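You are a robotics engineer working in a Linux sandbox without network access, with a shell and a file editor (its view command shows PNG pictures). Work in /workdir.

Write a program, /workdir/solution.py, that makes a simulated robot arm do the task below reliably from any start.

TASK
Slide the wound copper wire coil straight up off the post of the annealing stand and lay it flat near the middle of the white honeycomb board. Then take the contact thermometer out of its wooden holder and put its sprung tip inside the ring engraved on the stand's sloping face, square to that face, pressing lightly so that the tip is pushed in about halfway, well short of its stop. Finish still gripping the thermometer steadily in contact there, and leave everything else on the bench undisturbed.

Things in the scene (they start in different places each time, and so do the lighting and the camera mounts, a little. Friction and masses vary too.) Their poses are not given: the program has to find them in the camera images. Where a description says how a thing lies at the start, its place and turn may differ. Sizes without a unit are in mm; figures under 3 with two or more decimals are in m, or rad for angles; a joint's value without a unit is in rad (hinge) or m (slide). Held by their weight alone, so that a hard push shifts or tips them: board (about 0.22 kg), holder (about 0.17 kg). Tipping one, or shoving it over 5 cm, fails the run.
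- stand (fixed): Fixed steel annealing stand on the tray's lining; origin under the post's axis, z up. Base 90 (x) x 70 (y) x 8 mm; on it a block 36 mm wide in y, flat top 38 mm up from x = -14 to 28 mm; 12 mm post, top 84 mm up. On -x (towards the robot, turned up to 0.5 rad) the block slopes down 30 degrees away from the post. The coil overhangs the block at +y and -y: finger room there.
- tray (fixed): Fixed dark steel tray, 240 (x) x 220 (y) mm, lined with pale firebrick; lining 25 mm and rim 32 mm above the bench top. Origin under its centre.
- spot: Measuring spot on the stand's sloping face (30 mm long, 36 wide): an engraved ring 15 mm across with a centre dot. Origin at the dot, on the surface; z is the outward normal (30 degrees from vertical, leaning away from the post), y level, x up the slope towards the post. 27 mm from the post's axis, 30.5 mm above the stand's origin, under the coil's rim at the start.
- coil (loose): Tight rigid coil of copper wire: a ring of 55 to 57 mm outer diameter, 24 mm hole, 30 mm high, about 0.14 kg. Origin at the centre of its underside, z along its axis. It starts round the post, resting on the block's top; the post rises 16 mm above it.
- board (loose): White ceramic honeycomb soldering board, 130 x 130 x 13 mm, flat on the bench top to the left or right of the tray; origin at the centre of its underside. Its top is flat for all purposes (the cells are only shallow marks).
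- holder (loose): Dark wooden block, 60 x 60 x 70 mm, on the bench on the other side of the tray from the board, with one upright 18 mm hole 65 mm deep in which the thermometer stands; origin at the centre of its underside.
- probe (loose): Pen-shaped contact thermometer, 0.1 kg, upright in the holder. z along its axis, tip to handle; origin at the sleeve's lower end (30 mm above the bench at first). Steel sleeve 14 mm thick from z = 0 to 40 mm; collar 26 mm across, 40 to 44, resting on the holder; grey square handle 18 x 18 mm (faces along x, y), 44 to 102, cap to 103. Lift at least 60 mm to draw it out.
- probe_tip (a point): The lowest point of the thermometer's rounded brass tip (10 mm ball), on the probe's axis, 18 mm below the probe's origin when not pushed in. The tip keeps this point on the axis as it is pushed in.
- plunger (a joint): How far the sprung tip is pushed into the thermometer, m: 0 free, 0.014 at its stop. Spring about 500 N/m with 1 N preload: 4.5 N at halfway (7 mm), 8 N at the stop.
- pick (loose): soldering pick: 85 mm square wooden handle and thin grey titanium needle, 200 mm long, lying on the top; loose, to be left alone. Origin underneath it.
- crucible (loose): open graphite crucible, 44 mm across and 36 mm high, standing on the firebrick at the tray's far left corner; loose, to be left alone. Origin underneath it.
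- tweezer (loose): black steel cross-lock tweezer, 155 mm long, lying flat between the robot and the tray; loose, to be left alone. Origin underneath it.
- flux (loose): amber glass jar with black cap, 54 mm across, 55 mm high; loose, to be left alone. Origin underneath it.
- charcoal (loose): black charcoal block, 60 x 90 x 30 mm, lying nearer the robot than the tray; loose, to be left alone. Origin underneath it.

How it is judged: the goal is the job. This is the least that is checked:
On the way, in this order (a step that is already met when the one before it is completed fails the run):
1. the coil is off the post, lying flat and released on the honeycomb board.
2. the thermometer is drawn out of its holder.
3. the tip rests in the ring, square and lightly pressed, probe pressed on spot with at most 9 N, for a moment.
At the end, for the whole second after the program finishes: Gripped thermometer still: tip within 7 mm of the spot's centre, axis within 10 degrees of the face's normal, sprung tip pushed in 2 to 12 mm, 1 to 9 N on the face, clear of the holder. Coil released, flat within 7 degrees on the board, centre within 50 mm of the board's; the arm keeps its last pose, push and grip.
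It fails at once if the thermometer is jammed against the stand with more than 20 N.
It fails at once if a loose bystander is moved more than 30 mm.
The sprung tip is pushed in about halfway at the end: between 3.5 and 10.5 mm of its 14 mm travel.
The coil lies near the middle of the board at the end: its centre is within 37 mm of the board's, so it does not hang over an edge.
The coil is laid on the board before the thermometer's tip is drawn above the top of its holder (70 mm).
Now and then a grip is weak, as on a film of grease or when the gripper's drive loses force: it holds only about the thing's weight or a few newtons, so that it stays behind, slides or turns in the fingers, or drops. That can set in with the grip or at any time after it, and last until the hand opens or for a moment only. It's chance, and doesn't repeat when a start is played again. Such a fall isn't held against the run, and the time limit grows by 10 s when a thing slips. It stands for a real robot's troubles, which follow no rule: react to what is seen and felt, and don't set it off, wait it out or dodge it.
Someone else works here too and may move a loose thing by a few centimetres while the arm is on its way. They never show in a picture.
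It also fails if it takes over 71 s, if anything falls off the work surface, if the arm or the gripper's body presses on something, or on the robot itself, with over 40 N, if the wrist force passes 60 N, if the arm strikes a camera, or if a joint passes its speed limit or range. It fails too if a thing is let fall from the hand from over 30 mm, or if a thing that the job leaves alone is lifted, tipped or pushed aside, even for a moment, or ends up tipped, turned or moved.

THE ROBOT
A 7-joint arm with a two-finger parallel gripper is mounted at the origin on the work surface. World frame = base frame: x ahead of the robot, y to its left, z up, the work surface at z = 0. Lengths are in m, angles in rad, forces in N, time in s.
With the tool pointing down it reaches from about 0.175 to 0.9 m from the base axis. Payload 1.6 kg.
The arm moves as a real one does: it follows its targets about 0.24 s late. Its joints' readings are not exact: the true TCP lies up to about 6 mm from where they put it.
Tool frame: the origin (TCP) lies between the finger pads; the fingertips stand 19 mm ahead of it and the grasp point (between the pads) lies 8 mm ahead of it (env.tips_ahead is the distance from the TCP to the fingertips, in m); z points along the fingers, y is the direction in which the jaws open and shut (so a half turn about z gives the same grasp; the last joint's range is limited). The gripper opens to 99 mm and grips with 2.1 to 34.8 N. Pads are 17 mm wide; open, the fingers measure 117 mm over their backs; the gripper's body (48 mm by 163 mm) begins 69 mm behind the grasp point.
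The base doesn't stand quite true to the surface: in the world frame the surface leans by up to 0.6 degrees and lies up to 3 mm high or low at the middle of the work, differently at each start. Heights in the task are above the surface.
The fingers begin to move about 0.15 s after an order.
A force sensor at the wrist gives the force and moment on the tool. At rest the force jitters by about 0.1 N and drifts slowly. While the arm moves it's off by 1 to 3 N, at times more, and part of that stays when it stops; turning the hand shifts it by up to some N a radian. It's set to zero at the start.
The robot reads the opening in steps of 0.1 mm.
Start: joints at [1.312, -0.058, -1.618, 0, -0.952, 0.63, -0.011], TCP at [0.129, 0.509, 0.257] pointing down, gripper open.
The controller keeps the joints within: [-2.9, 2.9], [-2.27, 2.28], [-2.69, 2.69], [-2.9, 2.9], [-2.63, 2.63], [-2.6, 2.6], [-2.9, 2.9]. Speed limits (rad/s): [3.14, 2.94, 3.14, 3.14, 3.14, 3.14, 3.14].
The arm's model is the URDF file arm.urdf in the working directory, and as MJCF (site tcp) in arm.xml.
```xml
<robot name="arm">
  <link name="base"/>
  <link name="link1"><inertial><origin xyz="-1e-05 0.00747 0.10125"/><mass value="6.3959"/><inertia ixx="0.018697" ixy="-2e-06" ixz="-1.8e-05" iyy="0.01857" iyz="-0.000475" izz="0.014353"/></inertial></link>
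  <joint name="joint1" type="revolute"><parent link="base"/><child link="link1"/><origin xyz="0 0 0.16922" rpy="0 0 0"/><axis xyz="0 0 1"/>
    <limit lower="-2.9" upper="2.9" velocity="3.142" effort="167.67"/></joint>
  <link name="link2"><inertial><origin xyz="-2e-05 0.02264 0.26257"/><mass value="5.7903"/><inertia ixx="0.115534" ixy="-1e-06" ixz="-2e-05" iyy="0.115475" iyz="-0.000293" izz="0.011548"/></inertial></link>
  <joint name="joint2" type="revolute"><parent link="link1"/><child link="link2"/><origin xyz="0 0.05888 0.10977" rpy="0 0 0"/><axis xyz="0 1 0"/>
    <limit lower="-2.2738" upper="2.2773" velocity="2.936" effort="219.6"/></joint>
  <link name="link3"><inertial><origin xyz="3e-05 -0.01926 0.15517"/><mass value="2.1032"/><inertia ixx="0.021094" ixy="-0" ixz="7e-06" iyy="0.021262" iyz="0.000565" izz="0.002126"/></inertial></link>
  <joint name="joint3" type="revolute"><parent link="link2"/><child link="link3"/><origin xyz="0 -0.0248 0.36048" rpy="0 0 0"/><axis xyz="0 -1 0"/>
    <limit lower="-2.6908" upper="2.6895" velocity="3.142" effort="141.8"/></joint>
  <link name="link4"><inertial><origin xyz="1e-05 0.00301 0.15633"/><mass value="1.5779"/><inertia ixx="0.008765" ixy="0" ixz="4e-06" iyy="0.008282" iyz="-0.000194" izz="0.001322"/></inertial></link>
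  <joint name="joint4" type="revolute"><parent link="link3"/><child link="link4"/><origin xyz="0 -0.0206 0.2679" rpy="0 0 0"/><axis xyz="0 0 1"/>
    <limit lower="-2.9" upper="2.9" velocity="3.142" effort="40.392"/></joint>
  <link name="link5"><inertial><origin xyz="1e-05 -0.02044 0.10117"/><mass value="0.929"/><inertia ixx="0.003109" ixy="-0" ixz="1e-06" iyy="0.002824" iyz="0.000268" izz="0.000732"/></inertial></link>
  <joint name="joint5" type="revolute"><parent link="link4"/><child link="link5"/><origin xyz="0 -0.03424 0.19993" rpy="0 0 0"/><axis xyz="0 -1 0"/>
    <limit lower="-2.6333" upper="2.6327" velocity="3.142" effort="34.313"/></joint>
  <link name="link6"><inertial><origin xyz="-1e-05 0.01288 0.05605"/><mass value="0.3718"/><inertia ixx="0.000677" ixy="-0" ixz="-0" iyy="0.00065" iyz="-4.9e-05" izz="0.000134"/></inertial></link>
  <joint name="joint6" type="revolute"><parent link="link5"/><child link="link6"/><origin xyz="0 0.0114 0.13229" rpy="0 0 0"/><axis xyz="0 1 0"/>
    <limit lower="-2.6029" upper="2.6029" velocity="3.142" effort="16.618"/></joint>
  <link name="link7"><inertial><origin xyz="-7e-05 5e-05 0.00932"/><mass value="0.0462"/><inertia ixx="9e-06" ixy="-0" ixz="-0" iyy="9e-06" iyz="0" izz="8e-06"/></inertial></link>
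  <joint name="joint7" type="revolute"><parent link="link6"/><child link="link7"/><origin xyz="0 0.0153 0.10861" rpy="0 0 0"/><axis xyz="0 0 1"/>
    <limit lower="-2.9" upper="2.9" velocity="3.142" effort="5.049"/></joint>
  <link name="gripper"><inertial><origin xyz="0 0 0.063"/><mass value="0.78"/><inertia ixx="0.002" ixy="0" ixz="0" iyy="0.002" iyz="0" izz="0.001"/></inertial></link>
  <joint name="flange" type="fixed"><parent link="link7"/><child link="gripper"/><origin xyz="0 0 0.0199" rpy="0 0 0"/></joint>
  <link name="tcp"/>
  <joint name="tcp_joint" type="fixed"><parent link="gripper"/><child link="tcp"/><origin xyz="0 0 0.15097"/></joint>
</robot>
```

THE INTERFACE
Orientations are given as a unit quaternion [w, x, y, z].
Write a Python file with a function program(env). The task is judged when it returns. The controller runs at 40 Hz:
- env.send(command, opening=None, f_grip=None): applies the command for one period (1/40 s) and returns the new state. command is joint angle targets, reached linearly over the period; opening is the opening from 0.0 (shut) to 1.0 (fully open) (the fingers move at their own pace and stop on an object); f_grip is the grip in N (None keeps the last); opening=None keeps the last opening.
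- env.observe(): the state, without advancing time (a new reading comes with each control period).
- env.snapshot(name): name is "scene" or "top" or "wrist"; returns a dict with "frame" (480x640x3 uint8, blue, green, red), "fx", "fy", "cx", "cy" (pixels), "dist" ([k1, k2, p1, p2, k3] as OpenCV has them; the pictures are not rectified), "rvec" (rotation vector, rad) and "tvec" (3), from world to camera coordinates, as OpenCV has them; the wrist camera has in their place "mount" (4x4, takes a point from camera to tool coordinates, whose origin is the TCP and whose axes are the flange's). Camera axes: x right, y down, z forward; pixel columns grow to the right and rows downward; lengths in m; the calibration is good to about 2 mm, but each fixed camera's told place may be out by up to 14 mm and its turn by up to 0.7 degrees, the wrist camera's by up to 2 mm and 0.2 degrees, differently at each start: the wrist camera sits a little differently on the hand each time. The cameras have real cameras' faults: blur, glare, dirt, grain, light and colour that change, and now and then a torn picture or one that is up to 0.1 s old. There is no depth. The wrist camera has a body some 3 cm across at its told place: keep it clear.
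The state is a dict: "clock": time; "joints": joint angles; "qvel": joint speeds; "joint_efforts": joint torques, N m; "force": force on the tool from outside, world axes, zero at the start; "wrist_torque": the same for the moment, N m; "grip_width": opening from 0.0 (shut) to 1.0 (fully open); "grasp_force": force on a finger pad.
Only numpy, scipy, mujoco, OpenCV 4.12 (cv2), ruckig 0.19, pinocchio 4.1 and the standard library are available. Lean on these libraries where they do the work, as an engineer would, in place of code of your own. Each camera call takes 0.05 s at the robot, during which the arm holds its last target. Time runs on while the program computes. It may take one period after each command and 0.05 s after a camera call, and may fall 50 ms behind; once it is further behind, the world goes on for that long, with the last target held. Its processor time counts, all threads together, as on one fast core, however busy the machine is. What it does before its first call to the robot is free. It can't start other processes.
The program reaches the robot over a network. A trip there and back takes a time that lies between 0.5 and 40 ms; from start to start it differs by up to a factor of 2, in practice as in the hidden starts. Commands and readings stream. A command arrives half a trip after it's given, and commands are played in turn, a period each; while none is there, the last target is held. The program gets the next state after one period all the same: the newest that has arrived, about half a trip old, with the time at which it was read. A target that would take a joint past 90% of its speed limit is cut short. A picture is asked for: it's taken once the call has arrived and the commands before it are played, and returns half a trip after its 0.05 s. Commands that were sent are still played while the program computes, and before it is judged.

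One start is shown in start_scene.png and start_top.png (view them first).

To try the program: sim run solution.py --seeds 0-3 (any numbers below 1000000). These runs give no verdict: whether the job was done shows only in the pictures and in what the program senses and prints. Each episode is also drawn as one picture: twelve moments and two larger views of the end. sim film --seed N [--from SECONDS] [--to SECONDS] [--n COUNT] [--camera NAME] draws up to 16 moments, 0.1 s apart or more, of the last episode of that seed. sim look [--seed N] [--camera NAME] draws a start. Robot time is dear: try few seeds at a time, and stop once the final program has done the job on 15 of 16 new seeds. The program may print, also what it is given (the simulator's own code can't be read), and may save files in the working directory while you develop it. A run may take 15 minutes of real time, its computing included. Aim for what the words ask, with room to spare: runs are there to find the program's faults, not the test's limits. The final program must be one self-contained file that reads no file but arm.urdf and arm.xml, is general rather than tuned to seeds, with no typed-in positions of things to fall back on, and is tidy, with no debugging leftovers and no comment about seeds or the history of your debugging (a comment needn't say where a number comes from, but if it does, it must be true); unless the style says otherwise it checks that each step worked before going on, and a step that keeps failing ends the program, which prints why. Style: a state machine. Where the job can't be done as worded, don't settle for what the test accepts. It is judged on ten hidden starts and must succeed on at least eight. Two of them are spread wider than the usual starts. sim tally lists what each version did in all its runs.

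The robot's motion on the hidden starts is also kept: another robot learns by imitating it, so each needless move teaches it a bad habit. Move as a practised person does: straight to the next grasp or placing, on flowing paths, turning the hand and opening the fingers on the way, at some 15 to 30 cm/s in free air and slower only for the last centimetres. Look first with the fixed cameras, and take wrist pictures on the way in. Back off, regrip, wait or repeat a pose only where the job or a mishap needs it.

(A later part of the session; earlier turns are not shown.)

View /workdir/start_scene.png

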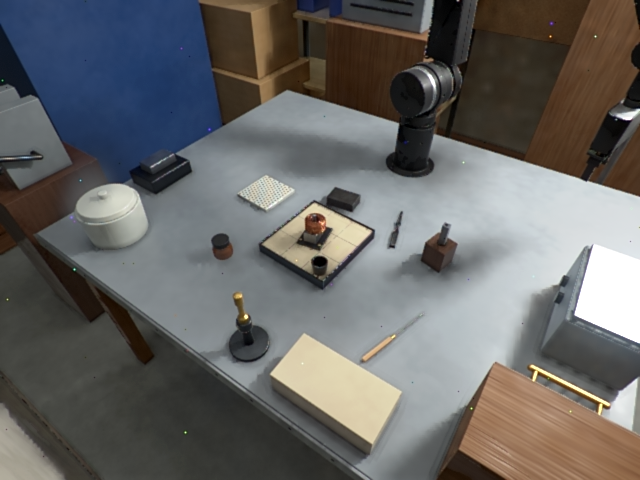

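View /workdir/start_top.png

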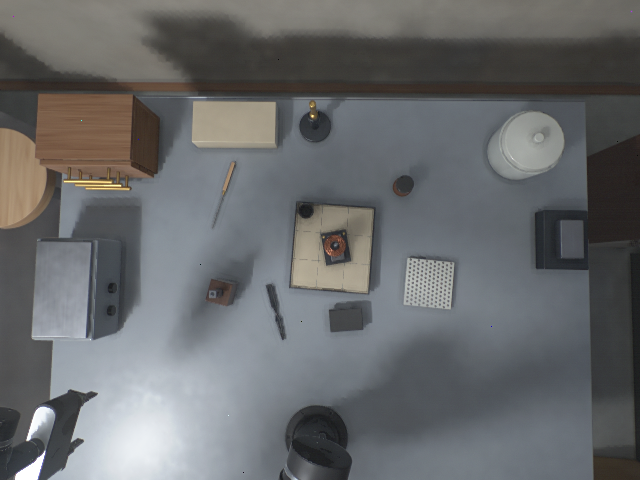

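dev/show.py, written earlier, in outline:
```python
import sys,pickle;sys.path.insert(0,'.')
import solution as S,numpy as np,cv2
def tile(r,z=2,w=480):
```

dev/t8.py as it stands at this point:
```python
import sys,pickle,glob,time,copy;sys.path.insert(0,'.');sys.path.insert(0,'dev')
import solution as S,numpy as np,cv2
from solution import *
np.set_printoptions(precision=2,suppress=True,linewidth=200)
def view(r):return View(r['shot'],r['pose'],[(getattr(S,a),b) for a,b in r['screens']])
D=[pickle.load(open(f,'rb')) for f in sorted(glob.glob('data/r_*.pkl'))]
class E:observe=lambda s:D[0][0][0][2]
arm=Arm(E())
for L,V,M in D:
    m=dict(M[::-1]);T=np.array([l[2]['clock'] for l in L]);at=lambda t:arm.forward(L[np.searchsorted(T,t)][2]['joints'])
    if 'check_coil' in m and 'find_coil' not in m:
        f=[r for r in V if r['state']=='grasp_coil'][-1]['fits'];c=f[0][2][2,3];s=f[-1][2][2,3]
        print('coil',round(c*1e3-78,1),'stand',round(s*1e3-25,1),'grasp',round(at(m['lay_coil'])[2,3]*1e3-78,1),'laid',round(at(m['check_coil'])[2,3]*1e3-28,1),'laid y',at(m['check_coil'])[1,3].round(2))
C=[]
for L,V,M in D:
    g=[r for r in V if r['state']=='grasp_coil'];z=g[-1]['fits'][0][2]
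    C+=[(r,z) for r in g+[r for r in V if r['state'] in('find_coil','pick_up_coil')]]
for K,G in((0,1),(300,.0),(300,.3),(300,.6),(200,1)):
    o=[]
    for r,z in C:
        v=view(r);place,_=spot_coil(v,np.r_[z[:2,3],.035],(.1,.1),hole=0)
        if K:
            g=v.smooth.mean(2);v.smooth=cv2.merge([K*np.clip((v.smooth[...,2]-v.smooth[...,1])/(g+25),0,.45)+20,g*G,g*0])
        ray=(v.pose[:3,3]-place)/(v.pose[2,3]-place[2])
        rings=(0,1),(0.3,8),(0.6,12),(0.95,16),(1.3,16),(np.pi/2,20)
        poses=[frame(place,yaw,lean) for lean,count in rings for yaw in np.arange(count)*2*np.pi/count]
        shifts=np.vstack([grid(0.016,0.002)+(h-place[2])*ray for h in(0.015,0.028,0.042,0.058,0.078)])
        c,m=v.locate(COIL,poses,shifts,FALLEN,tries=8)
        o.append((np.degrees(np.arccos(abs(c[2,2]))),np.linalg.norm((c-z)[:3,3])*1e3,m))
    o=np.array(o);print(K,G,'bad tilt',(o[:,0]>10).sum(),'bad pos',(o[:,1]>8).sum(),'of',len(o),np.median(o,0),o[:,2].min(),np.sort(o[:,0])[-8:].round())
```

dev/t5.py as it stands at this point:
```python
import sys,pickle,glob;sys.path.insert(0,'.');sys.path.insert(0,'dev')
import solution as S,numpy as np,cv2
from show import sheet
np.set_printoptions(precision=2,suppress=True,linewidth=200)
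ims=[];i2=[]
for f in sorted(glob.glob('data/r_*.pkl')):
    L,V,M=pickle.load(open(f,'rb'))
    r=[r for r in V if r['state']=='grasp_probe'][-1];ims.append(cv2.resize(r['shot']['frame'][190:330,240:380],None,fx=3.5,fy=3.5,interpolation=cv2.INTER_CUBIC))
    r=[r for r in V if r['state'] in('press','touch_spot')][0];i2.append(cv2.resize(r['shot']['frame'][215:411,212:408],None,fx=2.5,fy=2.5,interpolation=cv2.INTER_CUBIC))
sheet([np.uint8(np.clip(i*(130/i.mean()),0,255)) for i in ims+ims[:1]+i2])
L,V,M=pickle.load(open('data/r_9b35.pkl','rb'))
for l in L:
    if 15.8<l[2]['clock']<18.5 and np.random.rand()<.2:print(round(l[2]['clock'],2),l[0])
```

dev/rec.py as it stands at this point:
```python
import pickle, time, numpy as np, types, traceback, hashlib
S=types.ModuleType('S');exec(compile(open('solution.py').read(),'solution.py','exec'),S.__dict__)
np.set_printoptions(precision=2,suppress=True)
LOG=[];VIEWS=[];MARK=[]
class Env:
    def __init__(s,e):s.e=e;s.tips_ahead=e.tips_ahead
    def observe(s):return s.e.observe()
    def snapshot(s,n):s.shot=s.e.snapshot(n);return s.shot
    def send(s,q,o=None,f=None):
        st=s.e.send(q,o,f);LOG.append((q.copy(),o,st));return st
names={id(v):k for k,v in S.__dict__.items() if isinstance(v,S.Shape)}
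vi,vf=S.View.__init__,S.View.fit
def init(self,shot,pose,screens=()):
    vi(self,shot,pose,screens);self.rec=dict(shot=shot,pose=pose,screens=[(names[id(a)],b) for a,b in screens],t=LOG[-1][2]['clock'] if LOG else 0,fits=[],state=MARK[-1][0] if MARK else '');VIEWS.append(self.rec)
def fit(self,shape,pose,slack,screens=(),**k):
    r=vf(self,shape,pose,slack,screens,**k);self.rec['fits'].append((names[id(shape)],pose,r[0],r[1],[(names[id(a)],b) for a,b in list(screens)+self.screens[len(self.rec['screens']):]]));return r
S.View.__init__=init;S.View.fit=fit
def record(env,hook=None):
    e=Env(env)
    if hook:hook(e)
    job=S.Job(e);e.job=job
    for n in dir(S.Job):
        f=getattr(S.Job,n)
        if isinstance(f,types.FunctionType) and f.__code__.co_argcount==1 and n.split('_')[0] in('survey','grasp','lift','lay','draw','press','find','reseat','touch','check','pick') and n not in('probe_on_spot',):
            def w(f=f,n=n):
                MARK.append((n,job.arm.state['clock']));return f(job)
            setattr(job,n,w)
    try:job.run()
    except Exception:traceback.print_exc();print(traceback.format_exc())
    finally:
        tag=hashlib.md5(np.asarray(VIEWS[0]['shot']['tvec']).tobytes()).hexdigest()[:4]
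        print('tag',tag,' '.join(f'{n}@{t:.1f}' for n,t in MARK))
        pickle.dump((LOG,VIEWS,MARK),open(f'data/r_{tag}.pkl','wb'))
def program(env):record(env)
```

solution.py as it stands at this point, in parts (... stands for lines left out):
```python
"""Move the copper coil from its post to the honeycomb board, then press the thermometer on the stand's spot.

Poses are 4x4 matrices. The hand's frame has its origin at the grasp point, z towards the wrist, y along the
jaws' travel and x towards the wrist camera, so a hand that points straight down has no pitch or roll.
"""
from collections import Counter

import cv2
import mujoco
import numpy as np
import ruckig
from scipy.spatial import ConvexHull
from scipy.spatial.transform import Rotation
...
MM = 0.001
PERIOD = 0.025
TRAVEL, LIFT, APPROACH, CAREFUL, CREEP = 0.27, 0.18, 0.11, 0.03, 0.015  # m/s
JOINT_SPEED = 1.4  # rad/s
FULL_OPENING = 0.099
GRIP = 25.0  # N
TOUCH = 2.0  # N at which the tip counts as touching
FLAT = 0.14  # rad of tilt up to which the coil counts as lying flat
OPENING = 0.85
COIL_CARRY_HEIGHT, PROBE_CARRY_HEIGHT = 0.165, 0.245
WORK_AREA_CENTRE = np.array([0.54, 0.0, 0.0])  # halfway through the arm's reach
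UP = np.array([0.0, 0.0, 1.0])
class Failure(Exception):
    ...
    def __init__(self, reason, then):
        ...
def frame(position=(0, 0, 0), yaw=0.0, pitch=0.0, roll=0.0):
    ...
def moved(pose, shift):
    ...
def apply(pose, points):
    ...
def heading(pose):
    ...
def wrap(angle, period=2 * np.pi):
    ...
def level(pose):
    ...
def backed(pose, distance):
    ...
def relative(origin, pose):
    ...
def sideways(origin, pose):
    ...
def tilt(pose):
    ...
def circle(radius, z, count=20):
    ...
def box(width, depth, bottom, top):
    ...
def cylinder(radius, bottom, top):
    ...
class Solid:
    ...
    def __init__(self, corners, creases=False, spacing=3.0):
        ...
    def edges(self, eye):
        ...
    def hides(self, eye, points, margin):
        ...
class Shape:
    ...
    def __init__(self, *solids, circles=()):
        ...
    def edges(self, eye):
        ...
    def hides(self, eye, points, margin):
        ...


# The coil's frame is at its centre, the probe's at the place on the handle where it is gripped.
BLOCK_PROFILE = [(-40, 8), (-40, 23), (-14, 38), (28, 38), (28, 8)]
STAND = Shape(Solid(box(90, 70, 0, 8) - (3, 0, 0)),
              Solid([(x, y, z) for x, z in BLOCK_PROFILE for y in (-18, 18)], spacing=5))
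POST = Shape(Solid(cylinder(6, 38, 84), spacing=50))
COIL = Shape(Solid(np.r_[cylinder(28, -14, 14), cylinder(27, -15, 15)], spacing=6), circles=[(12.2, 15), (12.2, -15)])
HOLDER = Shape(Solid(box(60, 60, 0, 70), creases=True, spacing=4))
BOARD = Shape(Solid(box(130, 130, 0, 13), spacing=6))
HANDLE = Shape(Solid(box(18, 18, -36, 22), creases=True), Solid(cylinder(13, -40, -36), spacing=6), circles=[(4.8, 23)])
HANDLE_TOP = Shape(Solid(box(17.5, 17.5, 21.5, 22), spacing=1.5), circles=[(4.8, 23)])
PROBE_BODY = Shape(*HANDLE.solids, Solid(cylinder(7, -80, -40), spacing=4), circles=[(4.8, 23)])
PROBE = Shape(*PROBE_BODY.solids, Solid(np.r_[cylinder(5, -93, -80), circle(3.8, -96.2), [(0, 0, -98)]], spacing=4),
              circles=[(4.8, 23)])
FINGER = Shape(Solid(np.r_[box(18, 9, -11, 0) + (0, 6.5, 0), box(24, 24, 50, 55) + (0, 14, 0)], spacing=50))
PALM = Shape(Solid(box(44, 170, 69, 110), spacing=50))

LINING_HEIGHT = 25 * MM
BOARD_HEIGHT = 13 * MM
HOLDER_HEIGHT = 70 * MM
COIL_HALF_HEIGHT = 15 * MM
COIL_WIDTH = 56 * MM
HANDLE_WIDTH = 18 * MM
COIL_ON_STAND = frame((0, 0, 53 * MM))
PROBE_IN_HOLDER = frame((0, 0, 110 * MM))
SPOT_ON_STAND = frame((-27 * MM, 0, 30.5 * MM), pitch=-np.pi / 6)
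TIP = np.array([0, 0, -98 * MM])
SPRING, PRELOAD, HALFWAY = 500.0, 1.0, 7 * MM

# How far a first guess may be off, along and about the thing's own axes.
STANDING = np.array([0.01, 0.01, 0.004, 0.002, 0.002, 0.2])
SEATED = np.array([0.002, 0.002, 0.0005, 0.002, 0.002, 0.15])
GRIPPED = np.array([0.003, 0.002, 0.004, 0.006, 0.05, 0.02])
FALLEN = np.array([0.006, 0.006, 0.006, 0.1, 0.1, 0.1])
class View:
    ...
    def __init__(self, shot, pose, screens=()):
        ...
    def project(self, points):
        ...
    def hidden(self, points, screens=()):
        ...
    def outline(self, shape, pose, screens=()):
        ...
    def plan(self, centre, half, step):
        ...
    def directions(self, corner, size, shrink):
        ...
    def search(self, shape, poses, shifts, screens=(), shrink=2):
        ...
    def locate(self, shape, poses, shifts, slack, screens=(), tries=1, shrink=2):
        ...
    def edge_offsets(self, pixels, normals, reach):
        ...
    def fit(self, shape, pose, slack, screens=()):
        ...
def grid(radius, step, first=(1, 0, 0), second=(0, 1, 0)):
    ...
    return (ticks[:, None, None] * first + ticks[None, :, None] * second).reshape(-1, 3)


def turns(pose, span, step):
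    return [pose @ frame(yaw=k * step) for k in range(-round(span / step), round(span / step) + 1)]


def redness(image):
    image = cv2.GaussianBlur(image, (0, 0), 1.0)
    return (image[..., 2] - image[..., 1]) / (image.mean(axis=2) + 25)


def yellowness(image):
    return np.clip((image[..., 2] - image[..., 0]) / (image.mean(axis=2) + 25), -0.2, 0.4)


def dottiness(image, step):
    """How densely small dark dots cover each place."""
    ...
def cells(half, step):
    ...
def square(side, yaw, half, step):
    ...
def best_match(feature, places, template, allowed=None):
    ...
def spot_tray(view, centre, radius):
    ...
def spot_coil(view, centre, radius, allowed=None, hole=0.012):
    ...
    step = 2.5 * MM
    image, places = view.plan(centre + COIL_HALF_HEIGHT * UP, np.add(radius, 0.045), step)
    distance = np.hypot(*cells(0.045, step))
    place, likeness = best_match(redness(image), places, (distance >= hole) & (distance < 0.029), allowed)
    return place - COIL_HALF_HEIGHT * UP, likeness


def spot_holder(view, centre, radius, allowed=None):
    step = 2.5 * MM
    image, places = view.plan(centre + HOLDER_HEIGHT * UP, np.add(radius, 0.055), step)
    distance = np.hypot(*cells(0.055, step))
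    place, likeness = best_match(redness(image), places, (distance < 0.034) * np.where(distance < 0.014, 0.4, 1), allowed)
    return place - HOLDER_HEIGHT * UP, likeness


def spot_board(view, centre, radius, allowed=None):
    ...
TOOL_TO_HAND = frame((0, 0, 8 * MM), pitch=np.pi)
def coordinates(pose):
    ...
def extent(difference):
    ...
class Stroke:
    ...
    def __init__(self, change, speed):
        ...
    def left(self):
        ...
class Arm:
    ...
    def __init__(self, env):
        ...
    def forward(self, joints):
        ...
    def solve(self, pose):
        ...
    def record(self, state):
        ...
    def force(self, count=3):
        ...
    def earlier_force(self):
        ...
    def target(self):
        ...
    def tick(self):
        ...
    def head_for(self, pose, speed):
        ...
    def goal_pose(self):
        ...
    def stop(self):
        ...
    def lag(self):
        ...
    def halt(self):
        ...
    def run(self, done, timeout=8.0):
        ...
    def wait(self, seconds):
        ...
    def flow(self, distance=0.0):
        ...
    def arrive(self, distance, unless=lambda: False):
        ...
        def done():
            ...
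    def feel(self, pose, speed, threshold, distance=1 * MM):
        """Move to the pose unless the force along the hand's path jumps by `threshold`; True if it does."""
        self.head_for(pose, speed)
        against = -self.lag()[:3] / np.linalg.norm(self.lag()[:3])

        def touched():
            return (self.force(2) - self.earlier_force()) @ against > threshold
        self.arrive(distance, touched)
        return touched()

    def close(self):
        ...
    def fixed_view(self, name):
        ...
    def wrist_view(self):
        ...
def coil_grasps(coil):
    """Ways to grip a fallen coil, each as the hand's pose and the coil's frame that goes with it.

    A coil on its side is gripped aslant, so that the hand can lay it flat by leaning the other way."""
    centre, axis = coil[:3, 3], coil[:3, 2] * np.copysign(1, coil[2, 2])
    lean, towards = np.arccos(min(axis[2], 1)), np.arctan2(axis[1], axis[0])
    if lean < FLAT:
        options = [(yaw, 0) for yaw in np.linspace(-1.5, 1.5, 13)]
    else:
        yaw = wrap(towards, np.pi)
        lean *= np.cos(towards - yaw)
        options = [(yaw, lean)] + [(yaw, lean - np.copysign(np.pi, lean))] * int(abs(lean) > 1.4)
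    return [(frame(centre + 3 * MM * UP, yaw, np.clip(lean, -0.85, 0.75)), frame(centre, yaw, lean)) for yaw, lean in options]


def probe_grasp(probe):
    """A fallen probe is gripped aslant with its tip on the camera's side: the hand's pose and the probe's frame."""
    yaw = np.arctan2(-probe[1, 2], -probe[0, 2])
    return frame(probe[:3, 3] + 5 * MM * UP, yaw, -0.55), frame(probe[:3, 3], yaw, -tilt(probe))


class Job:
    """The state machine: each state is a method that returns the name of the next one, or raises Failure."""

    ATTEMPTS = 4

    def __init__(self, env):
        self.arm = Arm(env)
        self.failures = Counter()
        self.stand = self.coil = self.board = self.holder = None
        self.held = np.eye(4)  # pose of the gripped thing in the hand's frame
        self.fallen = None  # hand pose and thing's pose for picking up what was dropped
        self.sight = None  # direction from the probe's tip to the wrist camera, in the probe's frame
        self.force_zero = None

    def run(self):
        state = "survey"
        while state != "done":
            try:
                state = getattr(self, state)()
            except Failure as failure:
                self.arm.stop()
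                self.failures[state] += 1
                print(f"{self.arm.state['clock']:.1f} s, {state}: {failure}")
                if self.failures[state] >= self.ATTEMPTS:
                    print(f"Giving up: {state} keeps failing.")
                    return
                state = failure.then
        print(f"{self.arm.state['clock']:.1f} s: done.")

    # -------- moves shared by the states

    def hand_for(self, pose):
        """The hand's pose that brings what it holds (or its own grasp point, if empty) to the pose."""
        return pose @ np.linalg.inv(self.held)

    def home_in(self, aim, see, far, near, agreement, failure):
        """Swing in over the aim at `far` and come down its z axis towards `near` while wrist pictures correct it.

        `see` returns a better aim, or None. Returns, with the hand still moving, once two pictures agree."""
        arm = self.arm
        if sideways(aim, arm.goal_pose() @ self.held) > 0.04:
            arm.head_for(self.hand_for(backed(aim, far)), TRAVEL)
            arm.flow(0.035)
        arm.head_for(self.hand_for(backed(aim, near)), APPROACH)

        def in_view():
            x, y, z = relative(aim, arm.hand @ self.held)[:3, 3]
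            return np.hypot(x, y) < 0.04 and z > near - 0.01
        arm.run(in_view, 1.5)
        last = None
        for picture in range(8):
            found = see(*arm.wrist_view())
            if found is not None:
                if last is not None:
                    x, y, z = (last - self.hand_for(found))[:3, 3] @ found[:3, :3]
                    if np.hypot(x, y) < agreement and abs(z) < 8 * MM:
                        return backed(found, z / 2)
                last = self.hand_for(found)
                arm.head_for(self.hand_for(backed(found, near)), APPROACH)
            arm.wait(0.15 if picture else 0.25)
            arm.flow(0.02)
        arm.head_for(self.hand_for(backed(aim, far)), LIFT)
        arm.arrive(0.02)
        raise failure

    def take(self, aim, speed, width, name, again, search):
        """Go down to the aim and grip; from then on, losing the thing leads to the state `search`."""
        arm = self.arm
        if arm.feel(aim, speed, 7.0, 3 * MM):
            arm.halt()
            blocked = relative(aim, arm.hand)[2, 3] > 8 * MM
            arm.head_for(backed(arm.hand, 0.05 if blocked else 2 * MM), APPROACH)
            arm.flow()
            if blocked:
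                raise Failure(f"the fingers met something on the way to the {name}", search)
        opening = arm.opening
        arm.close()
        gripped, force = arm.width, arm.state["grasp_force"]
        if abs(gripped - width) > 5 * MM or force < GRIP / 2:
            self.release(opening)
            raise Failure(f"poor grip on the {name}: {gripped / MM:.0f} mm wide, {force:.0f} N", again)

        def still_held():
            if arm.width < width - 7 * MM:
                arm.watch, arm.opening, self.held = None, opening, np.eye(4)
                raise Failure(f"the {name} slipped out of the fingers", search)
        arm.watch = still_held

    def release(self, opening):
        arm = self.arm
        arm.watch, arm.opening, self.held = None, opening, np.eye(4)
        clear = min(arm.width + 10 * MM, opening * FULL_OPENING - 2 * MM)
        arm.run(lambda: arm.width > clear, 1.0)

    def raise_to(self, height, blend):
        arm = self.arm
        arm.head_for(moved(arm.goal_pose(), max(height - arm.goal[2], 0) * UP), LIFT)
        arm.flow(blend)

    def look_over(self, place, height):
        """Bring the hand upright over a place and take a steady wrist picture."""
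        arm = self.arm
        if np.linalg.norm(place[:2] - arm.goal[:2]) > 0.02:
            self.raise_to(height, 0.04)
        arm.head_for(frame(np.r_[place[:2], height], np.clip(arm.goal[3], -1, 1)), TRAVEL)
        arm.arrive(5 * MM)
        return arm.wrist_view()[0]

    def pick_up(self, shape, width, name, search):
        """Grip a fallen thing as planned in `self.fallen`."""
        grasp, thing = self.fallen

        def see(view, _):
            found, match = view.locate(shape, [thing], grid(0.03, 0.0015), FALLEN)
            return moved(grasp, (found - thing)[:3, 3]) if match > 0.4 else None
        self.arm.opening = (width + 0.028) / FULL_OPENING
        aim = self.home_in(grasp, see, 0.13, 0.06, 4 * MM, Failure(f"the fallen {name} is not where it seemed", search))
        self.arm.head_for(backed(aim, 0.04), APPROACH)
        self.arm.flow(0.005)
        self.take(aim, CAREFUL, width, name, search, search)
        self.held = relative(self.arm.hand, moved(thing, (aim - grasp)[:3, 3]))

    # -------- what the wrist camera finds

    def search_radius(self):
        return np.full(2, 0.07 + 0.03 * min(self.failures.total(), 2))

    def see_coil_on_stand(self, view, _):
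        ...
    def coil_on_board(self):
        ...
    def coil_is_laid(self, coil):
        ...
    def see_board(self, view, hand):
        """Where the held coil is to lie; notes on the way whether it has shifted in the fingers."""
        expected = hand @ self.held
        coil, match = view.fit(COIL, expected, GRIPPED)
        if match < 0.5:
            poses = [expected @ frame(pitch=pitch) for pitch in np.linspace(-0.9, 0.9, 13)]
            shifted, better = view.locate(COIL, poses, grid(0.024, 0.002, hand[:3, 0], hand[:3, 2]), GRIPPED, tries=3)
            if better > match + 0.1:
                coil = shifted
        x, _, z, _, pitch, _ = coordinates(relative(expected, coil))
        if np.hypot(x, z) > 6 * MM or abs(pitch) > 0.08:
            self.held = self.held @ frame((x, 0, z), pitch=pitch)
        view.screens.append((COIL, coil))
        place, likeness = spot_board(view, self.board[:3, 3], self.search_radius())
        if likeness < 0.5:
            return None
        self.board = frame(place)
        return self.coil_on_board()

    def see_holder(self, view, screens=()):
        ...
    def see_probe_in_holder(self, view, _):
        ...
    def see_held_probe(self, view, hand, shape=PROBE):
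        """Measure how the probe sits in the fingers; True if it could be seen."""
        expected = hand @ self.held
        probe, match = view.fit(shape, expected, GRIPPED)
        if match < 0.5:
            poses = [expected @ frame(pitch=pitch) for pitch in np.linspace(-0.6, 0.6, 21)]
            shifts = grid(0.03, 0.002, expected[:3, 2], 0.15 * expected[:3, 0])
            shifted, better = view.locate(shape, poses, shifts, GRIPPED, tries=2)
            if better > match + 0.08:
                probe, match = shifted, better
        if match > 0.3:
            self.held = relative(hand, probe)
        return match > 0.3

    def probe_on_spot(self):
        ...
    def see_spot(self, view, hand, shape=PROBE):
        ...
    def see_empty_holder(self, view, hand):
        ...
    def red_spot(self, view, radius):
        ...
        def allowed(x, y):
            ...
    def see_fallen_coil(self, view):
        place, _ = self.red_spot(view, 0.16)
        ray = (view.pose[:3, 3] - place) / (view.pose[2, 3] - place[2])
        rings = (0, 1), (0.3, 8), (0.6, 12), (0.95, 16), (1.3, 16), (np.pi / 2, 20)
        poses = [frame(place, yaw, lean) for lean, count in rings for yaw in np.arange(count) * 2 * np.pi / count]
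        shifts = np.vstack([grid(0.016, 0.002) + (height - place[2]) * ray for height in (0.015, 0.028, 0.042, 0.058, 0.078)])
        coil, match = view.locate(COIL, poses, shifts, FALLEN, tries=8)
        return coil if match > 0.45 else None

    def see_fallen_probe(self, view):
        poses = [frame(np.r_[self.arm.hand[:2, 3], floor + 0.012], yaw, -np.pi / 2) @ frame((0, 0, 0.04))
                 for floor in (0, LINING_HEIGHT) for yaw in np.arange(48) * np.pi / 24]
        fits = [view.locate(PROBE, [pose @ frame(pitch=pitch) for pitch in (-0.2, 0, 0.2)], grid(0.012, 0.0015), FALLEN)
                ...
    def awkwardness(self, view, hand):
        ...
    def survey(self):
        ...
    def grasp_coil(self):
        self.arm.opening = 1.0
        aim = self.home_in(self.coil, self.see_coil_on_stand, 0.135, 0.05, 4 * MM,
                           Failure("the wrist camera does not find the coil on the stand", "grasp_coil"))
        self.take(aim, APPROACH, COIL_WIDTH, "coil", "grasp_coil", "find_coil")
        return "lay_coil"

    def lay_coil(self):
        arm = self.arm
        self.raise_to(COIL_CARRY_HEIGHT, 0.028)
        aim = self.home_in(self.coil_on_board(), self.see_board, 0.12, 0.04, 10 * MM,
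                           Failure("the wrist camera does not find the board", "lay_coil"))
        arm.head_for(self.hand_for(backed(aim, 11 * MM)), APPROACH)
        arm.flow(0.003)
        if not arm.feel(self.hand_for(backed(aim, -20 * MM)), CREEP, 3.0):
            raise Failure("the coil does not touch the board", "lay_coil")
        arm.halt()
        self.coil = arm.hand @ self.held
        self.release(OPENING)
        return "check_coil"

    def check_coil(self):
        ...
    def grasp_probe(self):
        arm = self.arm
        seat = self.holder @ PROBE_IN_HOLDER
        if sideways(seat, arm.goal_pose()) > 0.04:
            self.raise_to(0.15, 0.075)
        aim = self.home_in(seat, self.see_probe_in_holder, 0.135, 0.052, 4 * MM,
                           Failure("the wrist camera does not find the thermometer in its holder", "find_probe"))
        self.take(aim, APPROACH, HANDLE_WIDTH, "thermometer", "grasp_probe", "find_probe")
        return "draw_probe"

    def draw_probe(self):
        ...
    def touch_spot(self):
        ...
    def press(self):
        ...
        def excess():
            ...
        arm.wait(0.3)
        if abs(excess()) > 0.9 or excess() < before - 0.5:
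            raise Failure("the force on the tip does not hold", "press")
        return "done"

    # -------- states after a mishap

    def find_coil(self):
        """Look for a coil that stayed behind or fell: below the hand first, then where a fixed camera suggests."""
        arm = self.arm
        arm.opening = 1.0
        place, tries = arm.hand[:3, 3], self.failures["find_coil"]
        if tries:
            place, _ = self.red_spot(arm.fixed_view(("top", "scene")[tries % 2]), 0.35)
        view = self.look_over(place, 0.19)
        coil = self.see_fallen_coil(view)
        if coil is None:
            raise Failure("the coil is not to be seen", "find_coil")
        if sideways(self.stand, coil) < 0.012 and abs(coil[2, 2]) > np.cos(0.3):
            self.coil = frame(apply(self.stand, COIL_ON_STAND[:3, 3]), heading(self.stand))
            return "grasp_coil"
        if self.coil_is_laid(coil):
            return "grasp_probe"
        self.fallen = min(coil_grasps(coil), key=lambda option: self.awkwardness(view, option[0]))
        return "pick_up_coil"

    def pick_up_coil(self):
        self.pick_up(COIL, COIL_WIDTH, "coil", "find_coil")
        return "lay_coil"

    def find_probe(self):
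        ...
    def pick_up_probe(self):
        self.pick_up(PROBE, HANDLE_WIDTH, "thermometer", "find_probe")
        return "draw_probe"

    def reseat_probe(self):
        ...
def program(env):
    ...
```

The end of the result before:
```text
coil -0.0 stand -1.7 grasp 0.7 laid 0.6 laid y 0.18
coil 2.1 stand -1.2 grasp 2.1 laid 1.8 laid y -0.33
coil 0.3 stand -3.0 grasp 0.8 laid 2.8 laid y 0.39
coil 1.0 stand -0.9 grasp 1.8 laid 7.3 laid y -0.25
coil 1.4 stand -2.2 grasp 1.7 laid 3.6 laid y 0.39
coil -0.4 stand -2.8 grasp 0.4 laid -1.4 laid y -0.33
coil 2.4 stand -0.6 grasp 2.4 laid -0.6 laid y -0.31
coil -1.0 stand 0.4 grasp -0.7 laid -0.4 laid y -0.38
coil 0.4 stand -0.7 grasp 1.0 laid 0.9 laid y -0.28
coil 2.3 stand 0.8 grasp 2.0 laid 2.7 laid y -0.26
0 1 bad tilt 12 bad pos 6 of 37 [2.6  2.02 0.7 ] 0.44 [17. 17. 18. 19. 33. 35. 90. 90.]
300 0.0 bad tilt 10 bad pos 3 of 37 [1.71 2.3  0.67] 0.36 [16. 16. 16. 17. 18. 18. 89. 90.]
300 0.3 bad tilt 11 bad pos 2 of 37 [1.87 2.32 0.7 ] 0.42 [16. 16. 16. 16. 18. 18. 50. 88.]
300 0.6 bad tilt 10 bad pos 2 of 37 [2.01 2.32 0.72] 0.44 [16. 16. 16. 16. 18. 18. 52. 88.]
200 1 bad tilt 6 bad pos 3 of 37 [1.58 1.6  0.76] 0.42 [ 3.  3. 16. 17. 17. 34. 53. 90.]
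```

```bash
cd /workdir; sed -i 's/cylinder(27, -15, 15)\], spacing=6)/cylinder(27, -15, 15)], spacing=4)/' solution.py; python - <<'E'
s=open('dev/t8.py').read()
a=s.index('for L,V,M in D:');b=s.index('C=[]')
s=s[:a]+'''for L,V,M in D:
    for r in V:
        if r['state']=='check_coil':
            v=view(r);c=r['fits'][0][2];b,m=v.locate(BOARD,turns(frame(c[:3,3]-[0,0,.028]),.78,.06),grid(.025,.002),STANDING,[(COIL,c)],tries=2)
            print('board-coil',(b-c)[:3,3]*1e3+[0,0,28],round(m,2))
'''+s[b:]
s=s.replace("((0,1),(300,.0),(300,.3),(300,.6),(200,1))","((0,1),(200,1),(300,.8),(400,1))")
s=s.replace("c,m=v.locate(COIL,poses,shifts,FALLEN,tries=8)","""fits=[v.locate(COIL,p,shifts,FALLEN,tries=k) for p,k in((poses[:1],1),(poses[1:-20],5),(poses[-20:],3))]
        c,m=max(zip(fits,(.12,0,.06)),key=lambda f:f[0][1]+f[1])[0]
        if K==200 and abs(c[2,2])<.98:
            from show import tile;ims.append(tile(dict(r,fits=[('COIL',c,c,m,[]),('COIL',c,*fits[0],[])])))""").replace("C=[]","C=[];ims=[]")
s+="\nfrom show import sheet\nsheet(ims)\n"
open('dev/t8.py','w').write(s)
E
python dev/t8.py
```

View /workdir/pics/z.png

```text
board-coil [-9.22 -1.27 -1.52] 0.98
board-coil [ 0.34  5.51 -1.75] 0.96
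board-coil [-5.3   2.16  0.58] 0.96
board-coil [-10.17  -4.01   0.04] 0.93
board-coil [-5.94  6.   -1.05] 0.87
board-coil [-6.18 -0.64 -1.22] 0.96
board-coil [-2.55 -0.38 -1.99] 0.95
board-coil [-1.76  0.73 -1.49] 0.98
board-coil [-12.37   4.24  -0.45] 0.9
board-coil [-6.29 -7.25  0.93] 0.75
board-coil [-6.17  2.23  1.17] 0.93
board-coil [-3.32  0.99 -1.8 ] 1.0
board-coil [-0.5   3.74 -0.44] 0.96
0 1 bad tilt 3 bad pos 3 of 37 [2.08 1.5  0.73] 0.3888888888888889 [ 3.  3.  3.  3.  4. 18. 19. 87.]
200 1 bad tilt 1 bad pos 3 of 37 [2.  1.4 0.8] 0.375 [ 3.  3.  3.  3.  3.  3.  4. 31.]
300 0.8 bad tilt 4 bad pos 3 of 37 [1.6 1.9 0.7] 0.3611111111111111 [ 3.  4.  4.  4. 18. 18. 19. 90.]
400 1 bad tilt 0 bad pos 3 of 37 [1.6 1.6 0.7] 0.3611111111111111 [3. 3. 3. 3. 3. 4. 4. 4.]
```

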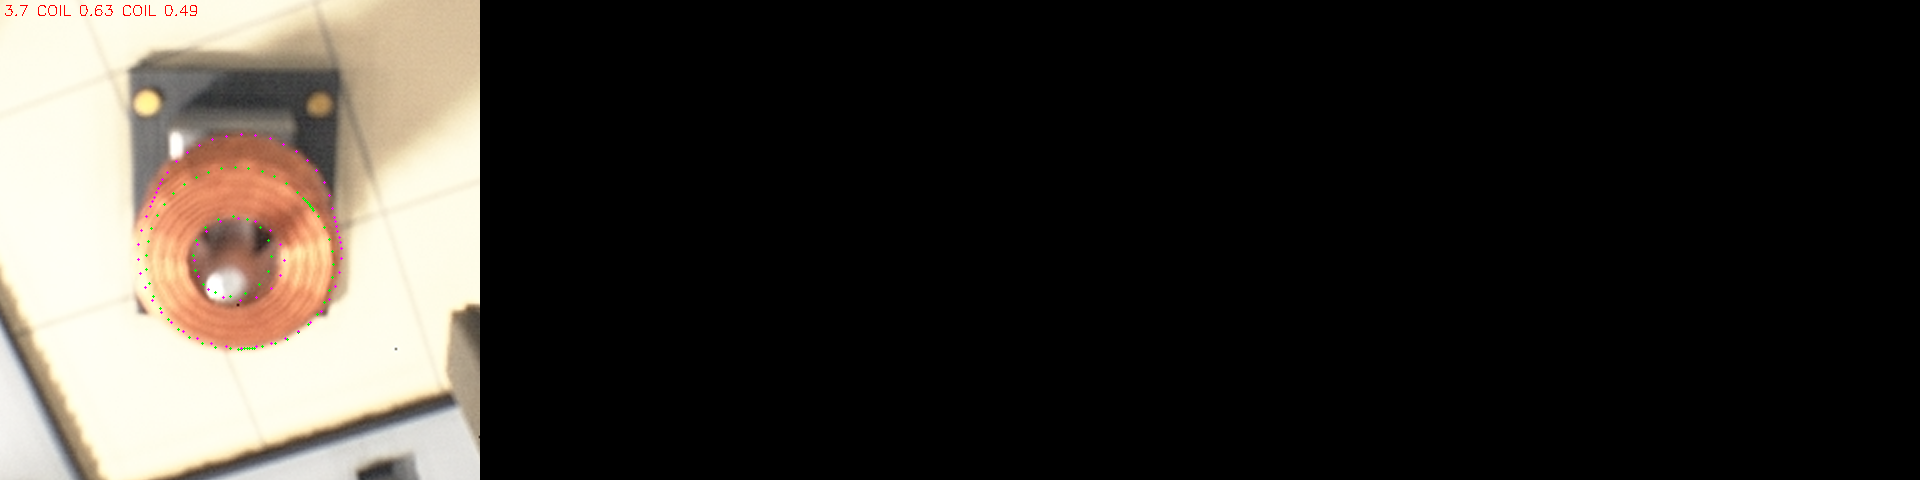

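```bash
cd /workdir; python - <<'E'
s=open('solution.py').read()
def rep(a,b):
    global s
    assert s.count(a)==1,(s.count(a),a)
    s=s.replace(a,b)
def between(a,b,new):
    global s
    i=s.index(a);j=s.index(b,i);s=s[:i]+new+s[j:]
rep("from collections import Counter\n","import copy\nfrom collections import Counter, namedtuple\n")
rep('''def spot_holder(''','''def locate_coil(view, groups, shifts, slack):
    """The coil's pose and match, from groups of (poses, tries, bonus for being likely).

    The windings look like edges, so a fit also counts for how well it parts copper from its surroundings."""
    red = np.clip(redness(view.smooth, 0.3), 0, 0.45)
    tinted = copy.copy(view)
    tinted.smooth = cv2.merge([350 * red + 20, cv2.cvtColor(view.smooth, cv2.COLOR_BGR2GRAY), np.zeros_like(red)])

    def parting(pose):
        rim = cv2.convexHull(np.float32(view.project(apply(pose, COIL.solids[0].samples[:, :3]))[0]))
        inside, outside = (cv2.remap(red, scale * rim + (1 - scale) * rim.mean(axis=0), None, cv2.INTER_LINEAR).mean()
                           for scale in (0.93, 1.07))
        return (inside - outside) / 0.35
    fits = [(*tinted.fit(COIL, pose, slack), bonus)
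            for poses, tries, bonus in groups for pose in tinted.search(COIL, poses, shifts)[:tries]]
    return max(fits, key=lambda fit: fit[1] + fit[2] + parting(fit[0]))[:2]


def spot_holder(''')
between("def redness(","def yellowness",'''def redness(image, blur=1.0):
    blue, green, red = cv2.split(cv2.GaussianBlur(image, (0, 0), blur))
    return (red - green) / ((blue + green + red) / 3 + 25)


''')
rep('''    return [(frame(centre + 3 * MM * UP, yaw, np.clip(lean, -0.85, 0.75)), frame(centre, yaw, lean)) for yaw, lean in options]''',
'''    return [(frame(centre + 3 * MM * UP, yaw, np.copysign(0.8, lean) * (abs(lean) > 0.75)), frame(centre, yaw, lean))
            for yaw, lean in options]''')
rep('''class Job:''','''# What is gripped: how far it can be lifted and still be put straight back, and the states that follow a good
# grip, a poor one and its loss.
Load = namedtuple("Load", "name width guided carry retry search")
COIL_LOAD = Load("coil", 56 * MM, 35 * MM, "lay_coil", "grasp_coil", "find_coil")
PROBE_LOAD = Load("thermometer", 18 * MM, 35 * MM, "draw_probe", "grasp_probe", "find_probe")


class Job:''')
rep("COIL_WIDTH = 56 * MM\nHANDLE_WIDTH = 18 * MM\n","")
rep("        self.fallen = None ","        self.grip = None  # the load, and the hand's pose and `held` when it was gripped\n        self.fallen = None ")
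between("    def take(","    def release(",'''    def take(self, load, aim, speed, thing=None):
        """Go down to the aim and grip, and from then on keep an eye on the grip. Returns the next state."""
        arm = self.arm
        if arm.feel(aim, speed, 7.0, 3 * MM):
            arm.halt()
            blocked = relative(aim, arm.hand)[2, 3] > 8 * MM
            arm.head_for(backed(arm.hand, 0.05 if blocked else 2 * MM), APPROACH)
            arm.flow()
            if blocked:
                raise Failure(f"the fingers met something on the way to the {load.name}", load.search)
        arm.close()
        if abs(arm.width - load.width) > 5 * MM:
            width = arm.width
            self.release(OPENING)
            raise Failure(f"the fingers closed to {width / MM:.0f} mm on the {load.name}", load.retry if thing is None else load.search)
        self.grip = load, arm.goal_pose(), thing
        self.held = np.eye(4) if thing is None else relative(arm.hand, thing)
        arm.watch = self.watch_grip
        return load.carry

    def watch_for_loss(self):
        load = self.grip[0]
        if self.arm.width < load.width - 7 * MM:
            self.arm.watch, self.arm.opening, self.held = None, OPENING, np.eye(4)
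            raise Failure(f"the {load.name} slipped out of the fingers", load.search)

    def watch_grip(self):
        arm, (load, place, _) = self.arm, self.grip
        self.watch_for_loss()
        if np.linalg.norm((arm.hand - place)[:3, 3]) > load.guided:
            arm.watch = self.watch_for_loss
        elif all(state["grasp_force"] < GRIP / 2 for state in arm.history[-2:]):
            arm.watch = self.watch_for_loss
            raise Failure(f"the grip on the {load.name} is weak", "regrip")

''')
between("    def pick_up(self","    # -------- what the wrist",'''    def pick_up(self, load, shape):
        """Grip a fallen thing as planned in `self.fallen`."""
        grasp, thing = self.fallen

        def see(view, _):
            found, match = view.locate(shape, [thing], grid(0.03, 0.0015), FALLEN)
            return moved(grasp, (found - thing)[:3, 3]) if match > 0.4 else None
        self.arm.opening = (load.width + 0.028) / FULL_OPENING
        aim = self.home_in(grasp, see, 0.13, 0.06, 4 * MM, Failure(f"the {load.name} is not where it seemed", load.search))
        self.arm.head_for(backed(aim, 0.04), APPROACH)
        self.arm.flow(0.005)
        return self.take(load, aim, CAREFUL, moved(thing, (aim - grasp)[:3, 3]))

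''')
rep('''        self.take(aim, APPROACH, COIL_WIDTH, "coil", "grasp_coil", "find_coil")
        return "lay_coil"''','''        return self.take(COIL_LOAD, aim, APPROACH)''')
rep('''        self.take(aim, APPROACH, HANDLE_WIDTH, "thermometer", "grasp_probe", "find_probe")
        return "draw_probe"''','''        return self.take(PROBE_LOAD, aim, APPROACH)''')
rep('''        self.pick_up(COIL, COIL_WIDTH, "coil", "find_coil")
        return "lay_coil"''','''        return self.pick_up(COIL_LOAD, COIL)''')
rep('''        self.pick_up(PROBE, HANDLE_WIDTH, "thermometer", "find_probe")
        return "draw_probe"''','''        return self.pick_up(PROBE_LOAD, PROBE)''')
rep('''    def find_coil(self):''','''    def regrip(self):
        """Put a weakly held thing straight back, open the hand and grip it afresh."""
        load, place, thing = self.grip
        if self.arm.feel(place, CAREFUL, 5.0, 2 * MM):
            self.arm.halt()
        self.release((load.width + 0.016) / FULL_OPENING)
        return self.take(load, place, CAREFUL, thing)

    def find_coil(self):''')
between("        expected = hand @ self.held\n        coil, match = view.fit(COIL","        x, _, z, _, pitch","""        expected = hand @ self.held
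        coil, match = view.fit(COIL, expected, GRIPPED)
        if match < 0.55 or self.grip[2] is not None:
            turned = [expected @ frame(pitch=pitch) for pitch in np.linspace(-0.9, 0.9, 16)]
            shifts = grid(0.024, 0.002, hand[:3, 0], hand[:3, 2])
            coil, match = locate_coil(view, [([expected], 1, 0.1), (turned, 4, 0)], shifts, GRIPPED)
""")
rep("        if np.hypot(x, z) > 6 * MM or abs(pitch) > 0.08:","        if match > 0.4 and (np.hypot(x, z) > 5 * MM or abs(pitch) > 0.08):")
rep('''        self.board = frame(place)
        return self.coil_on_board()''','''        board, match = view.locate(BOARD, turns(frame(place), 0.78, 0.09), grid(0.018, 0.003), STANDING)
        self.board = frame(board[:3, 3] if match > 0.6 else place)
        return self.coil_on_board()''')
between("        rings = (0, 1)","        return coil if",'''        shifts = np.vstack([grid(0.016, 0.002) + (height - place[2]) * ray for height in (0.015, 0.028, 0.042, 0.058, 0.078)])

        def leaning(lean, count):
            return [frame(place, yaw, lean) for yaw in np.arange(count) * 2 * np.pi / count]
        groups = [(leaning(0, 1), 1, 0.12), (leaning(np.pi / 2, 24), 4, 0.06),
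                  (leaning(0.3, 8) + leaning(0.6, 12) + leaning(0.95, 16) + leaning(1.3, 16), 6, 0)]
        coil, match = locate_coil(view, groups, shifts, FALLEN)
''')
rep('''        arm.head_for(self.hand_for(backed(aim, 11 * MM)), APPROACH)
        arm.flow(0.003)
        if not arm.feel(self.hand_for(backed(aim, -20''','''        arm.head_for(self.hand_for(backed(aim, 11 * MM if self.grip[2] is None else 20 * MM)), APPROACH)
        arm.flow(0.003)
        if not arm.feel(self.hand_for(backed(aim, -20''')
rep('''        if sideways(self.stand, coil) < 0.012 and abs(coil[2, 2]) > np.cos(0.3):''','''        if sideways(self.stand, coil) < 0.014 and abs(coil[2, 2]) > np.cos(0.6):''')
rep('''        against = -self.lag()[:3] / np.linalg.norm(self.lag()[:3])
''','''        against = -self.lag()[:3] / max(np.linalg.norm(self.lag()[:3]), 3 * MM)
''')
open('solution.py','w').write(s)
E
sed -i "s/'touch','check','pick')/'touch','check','pick','regrip')/" dev/rec.py
cat > dev/mk.py <<'E'
import sys
# usage: mk.py name state delay mode   (development only: imitates a slip)
n,state,delay,mode=sys.argv[1:5]
open(f'dev/{n}.py','w').write(open('dev/rec.py').read()+f'''
def hook(e):
    send=e.send;st=dict(t0=None,over=False)
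    def s(q,o=None,f=None):
        t=LOG[-1][2]['clock'] if LOG else 0
        m=[b for a,b in MARK if a=={state!r}]
        if m and st['t0'] is None:
            st['t0']=m[0]+np.random.default_rng(int(abs(VIEWS[0]['shot']['tvec'][0])*1e6)).uniform({delay});print('slip at',round(st['t0']-m[0],2))
        if st['t0'] and t>st['t0'] and not st['over']:
            if o>0:st['over']=True
            elif {mode!r}=='drop':
                st.setdefault('w',LOG[-1][2]['grip_width'])
                if t<st['t0']+.3:o=st['w']+.1
            else:f=2.1
        return send(q,o,f)
    e.send=s
def program(env):record(env,hook)
''')
E
python dev/mk.py dc lay_coil 0.7,1.9 drop; sim run dev/dc.py --seeds 20-23 | grep -v drawn
```

```text
seed 20: ran (28.73 s, 0.29 s of it while the program computed)
  peaks (forces smoothed over 0.04 s; joint_speed as a share of its limit): {'wrist_N': 8.91, 'joint_speed': 0.44}; upsets: ['board was moved 26 mm at 4.2 s']
  printed:
    slip at 1.62
    7.3 s, lay_coil: the coil slipped out of the fingers
    27.4 s: done.
    tag ece9 survey@0.0 grasp_coil@0.1 lay_coil@5.1 find_coil@7.3 pick_up_coil@8.3 lay_coil@12.1 check_coil@16.4 grasp_probe@16.5 draw_probe@21.5 touch_spot@22.2 press@25.8
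seed 21: ran (28.5 s, 0.35 s of it while the program computed)
  peaks (forces smoothed over 0.04 s; joint_speed as a share of its limit): {'wrist_N': 14.96, 'joint_speed': 0.26}
  printed:
    slip at 0.84
    6.9 s, lay_coil: the coil slipped out of the fingers
    27.2 s: done.
    tag 13f9 survey@0.0 grasp_coil@0.1 lay_coil@5.5 find_coil@6.9 pick_up_coil@7.9 lay_coil@11.8 check_coil@16.6 grasp_probe@16.7 draw_probe@21.8 touch_spot@22.5 press@25.5
seed 22: ran (27.1 s, 0.71 s of it while the program computed)
  peaks (forces smoothed over 0.04 s; joint_speed as a share of its limit): {'wrist_N': 40.14, 'joint_speed': 0.43}
  printed:
    slip at 1.54
    7.5 s, lay_coil: the coil slipped out of the fingers
    12.2 s, pick_up_coil: the fingers met something on the way to the coil
    16.7 s, pick_up_coil: the fingers met something on the way to the coil
    21.2 s, pick_up_coil: the fingers met something on the way to the coil
    25.8 s, pick_up_coil: the fingers met something on the way to the coil
    Giving up: pick_up_coil keeps failing.
    tag 2e74 survey@0.0 grasp_coil@0.1 lay_coil@5.2 find_coil@7.5 pick_up_coil@8.5 find_coil@12.2 pick_up_coil@13.4 find_coil@16.7 pick_up_coil@17.9 find_coil@21.2 pick_up_coil@22.4
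seed 23: stopped at 70.58 s: the arm or the gripper's body pressed on something with over 40 N (70.58 s, 2.04 s of it while the program computed)
  peaks (forces smoothed over 0.04 s; joint_speed as a share of its limit): {'wrist_N': 55.3, 'joint_speed': 0.9}; upsets: ['board was moved 27 mm at 1.9 s']
  printed:
    slip at 0.83
    7.0 s, lay_coil: the coil slipped out of the fingers
    13.4 s, lay_coil: the grip on the coil is weak
    30.8 s, press: the tip is 57 mm off the spot, 33 degrees from square
    36.4 s, touch_spot: the wrist camera does not find the spot
    42.5 s, reseat_probe: the wrist camera does not find the holder
    46.2 s, reseat_probe: the thermometer does not enter its holder
    57.0 s, grasp_probe: the wrist camera does not find the thermometer in its holder
    58.7 s, find_probe: the thermometer is not to be seen
    61.5 s, find_probe: the thermometer is not to be seen
    tag b8da survey@0.0 grasp_coil@0.1 lay_coil@5.6 find_coil@7.0 pick_up_coil@8.0 lay_coil@13.2 regrip@13.4 lay_coil@14.3 check_coil@19.6 grasp_probe@19.7 draw_probe@24.8 touch_spot@25.5 press@29.0 touch_spot@30.8 reseat_probe@36.4 reseat_probe@42.5 reseat_probe@46.2 grasp_probe@51.9 find_probe@57.0 find_probe@58.7 find_probe@61.5 pick_up_probe@64.0
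4 run
```

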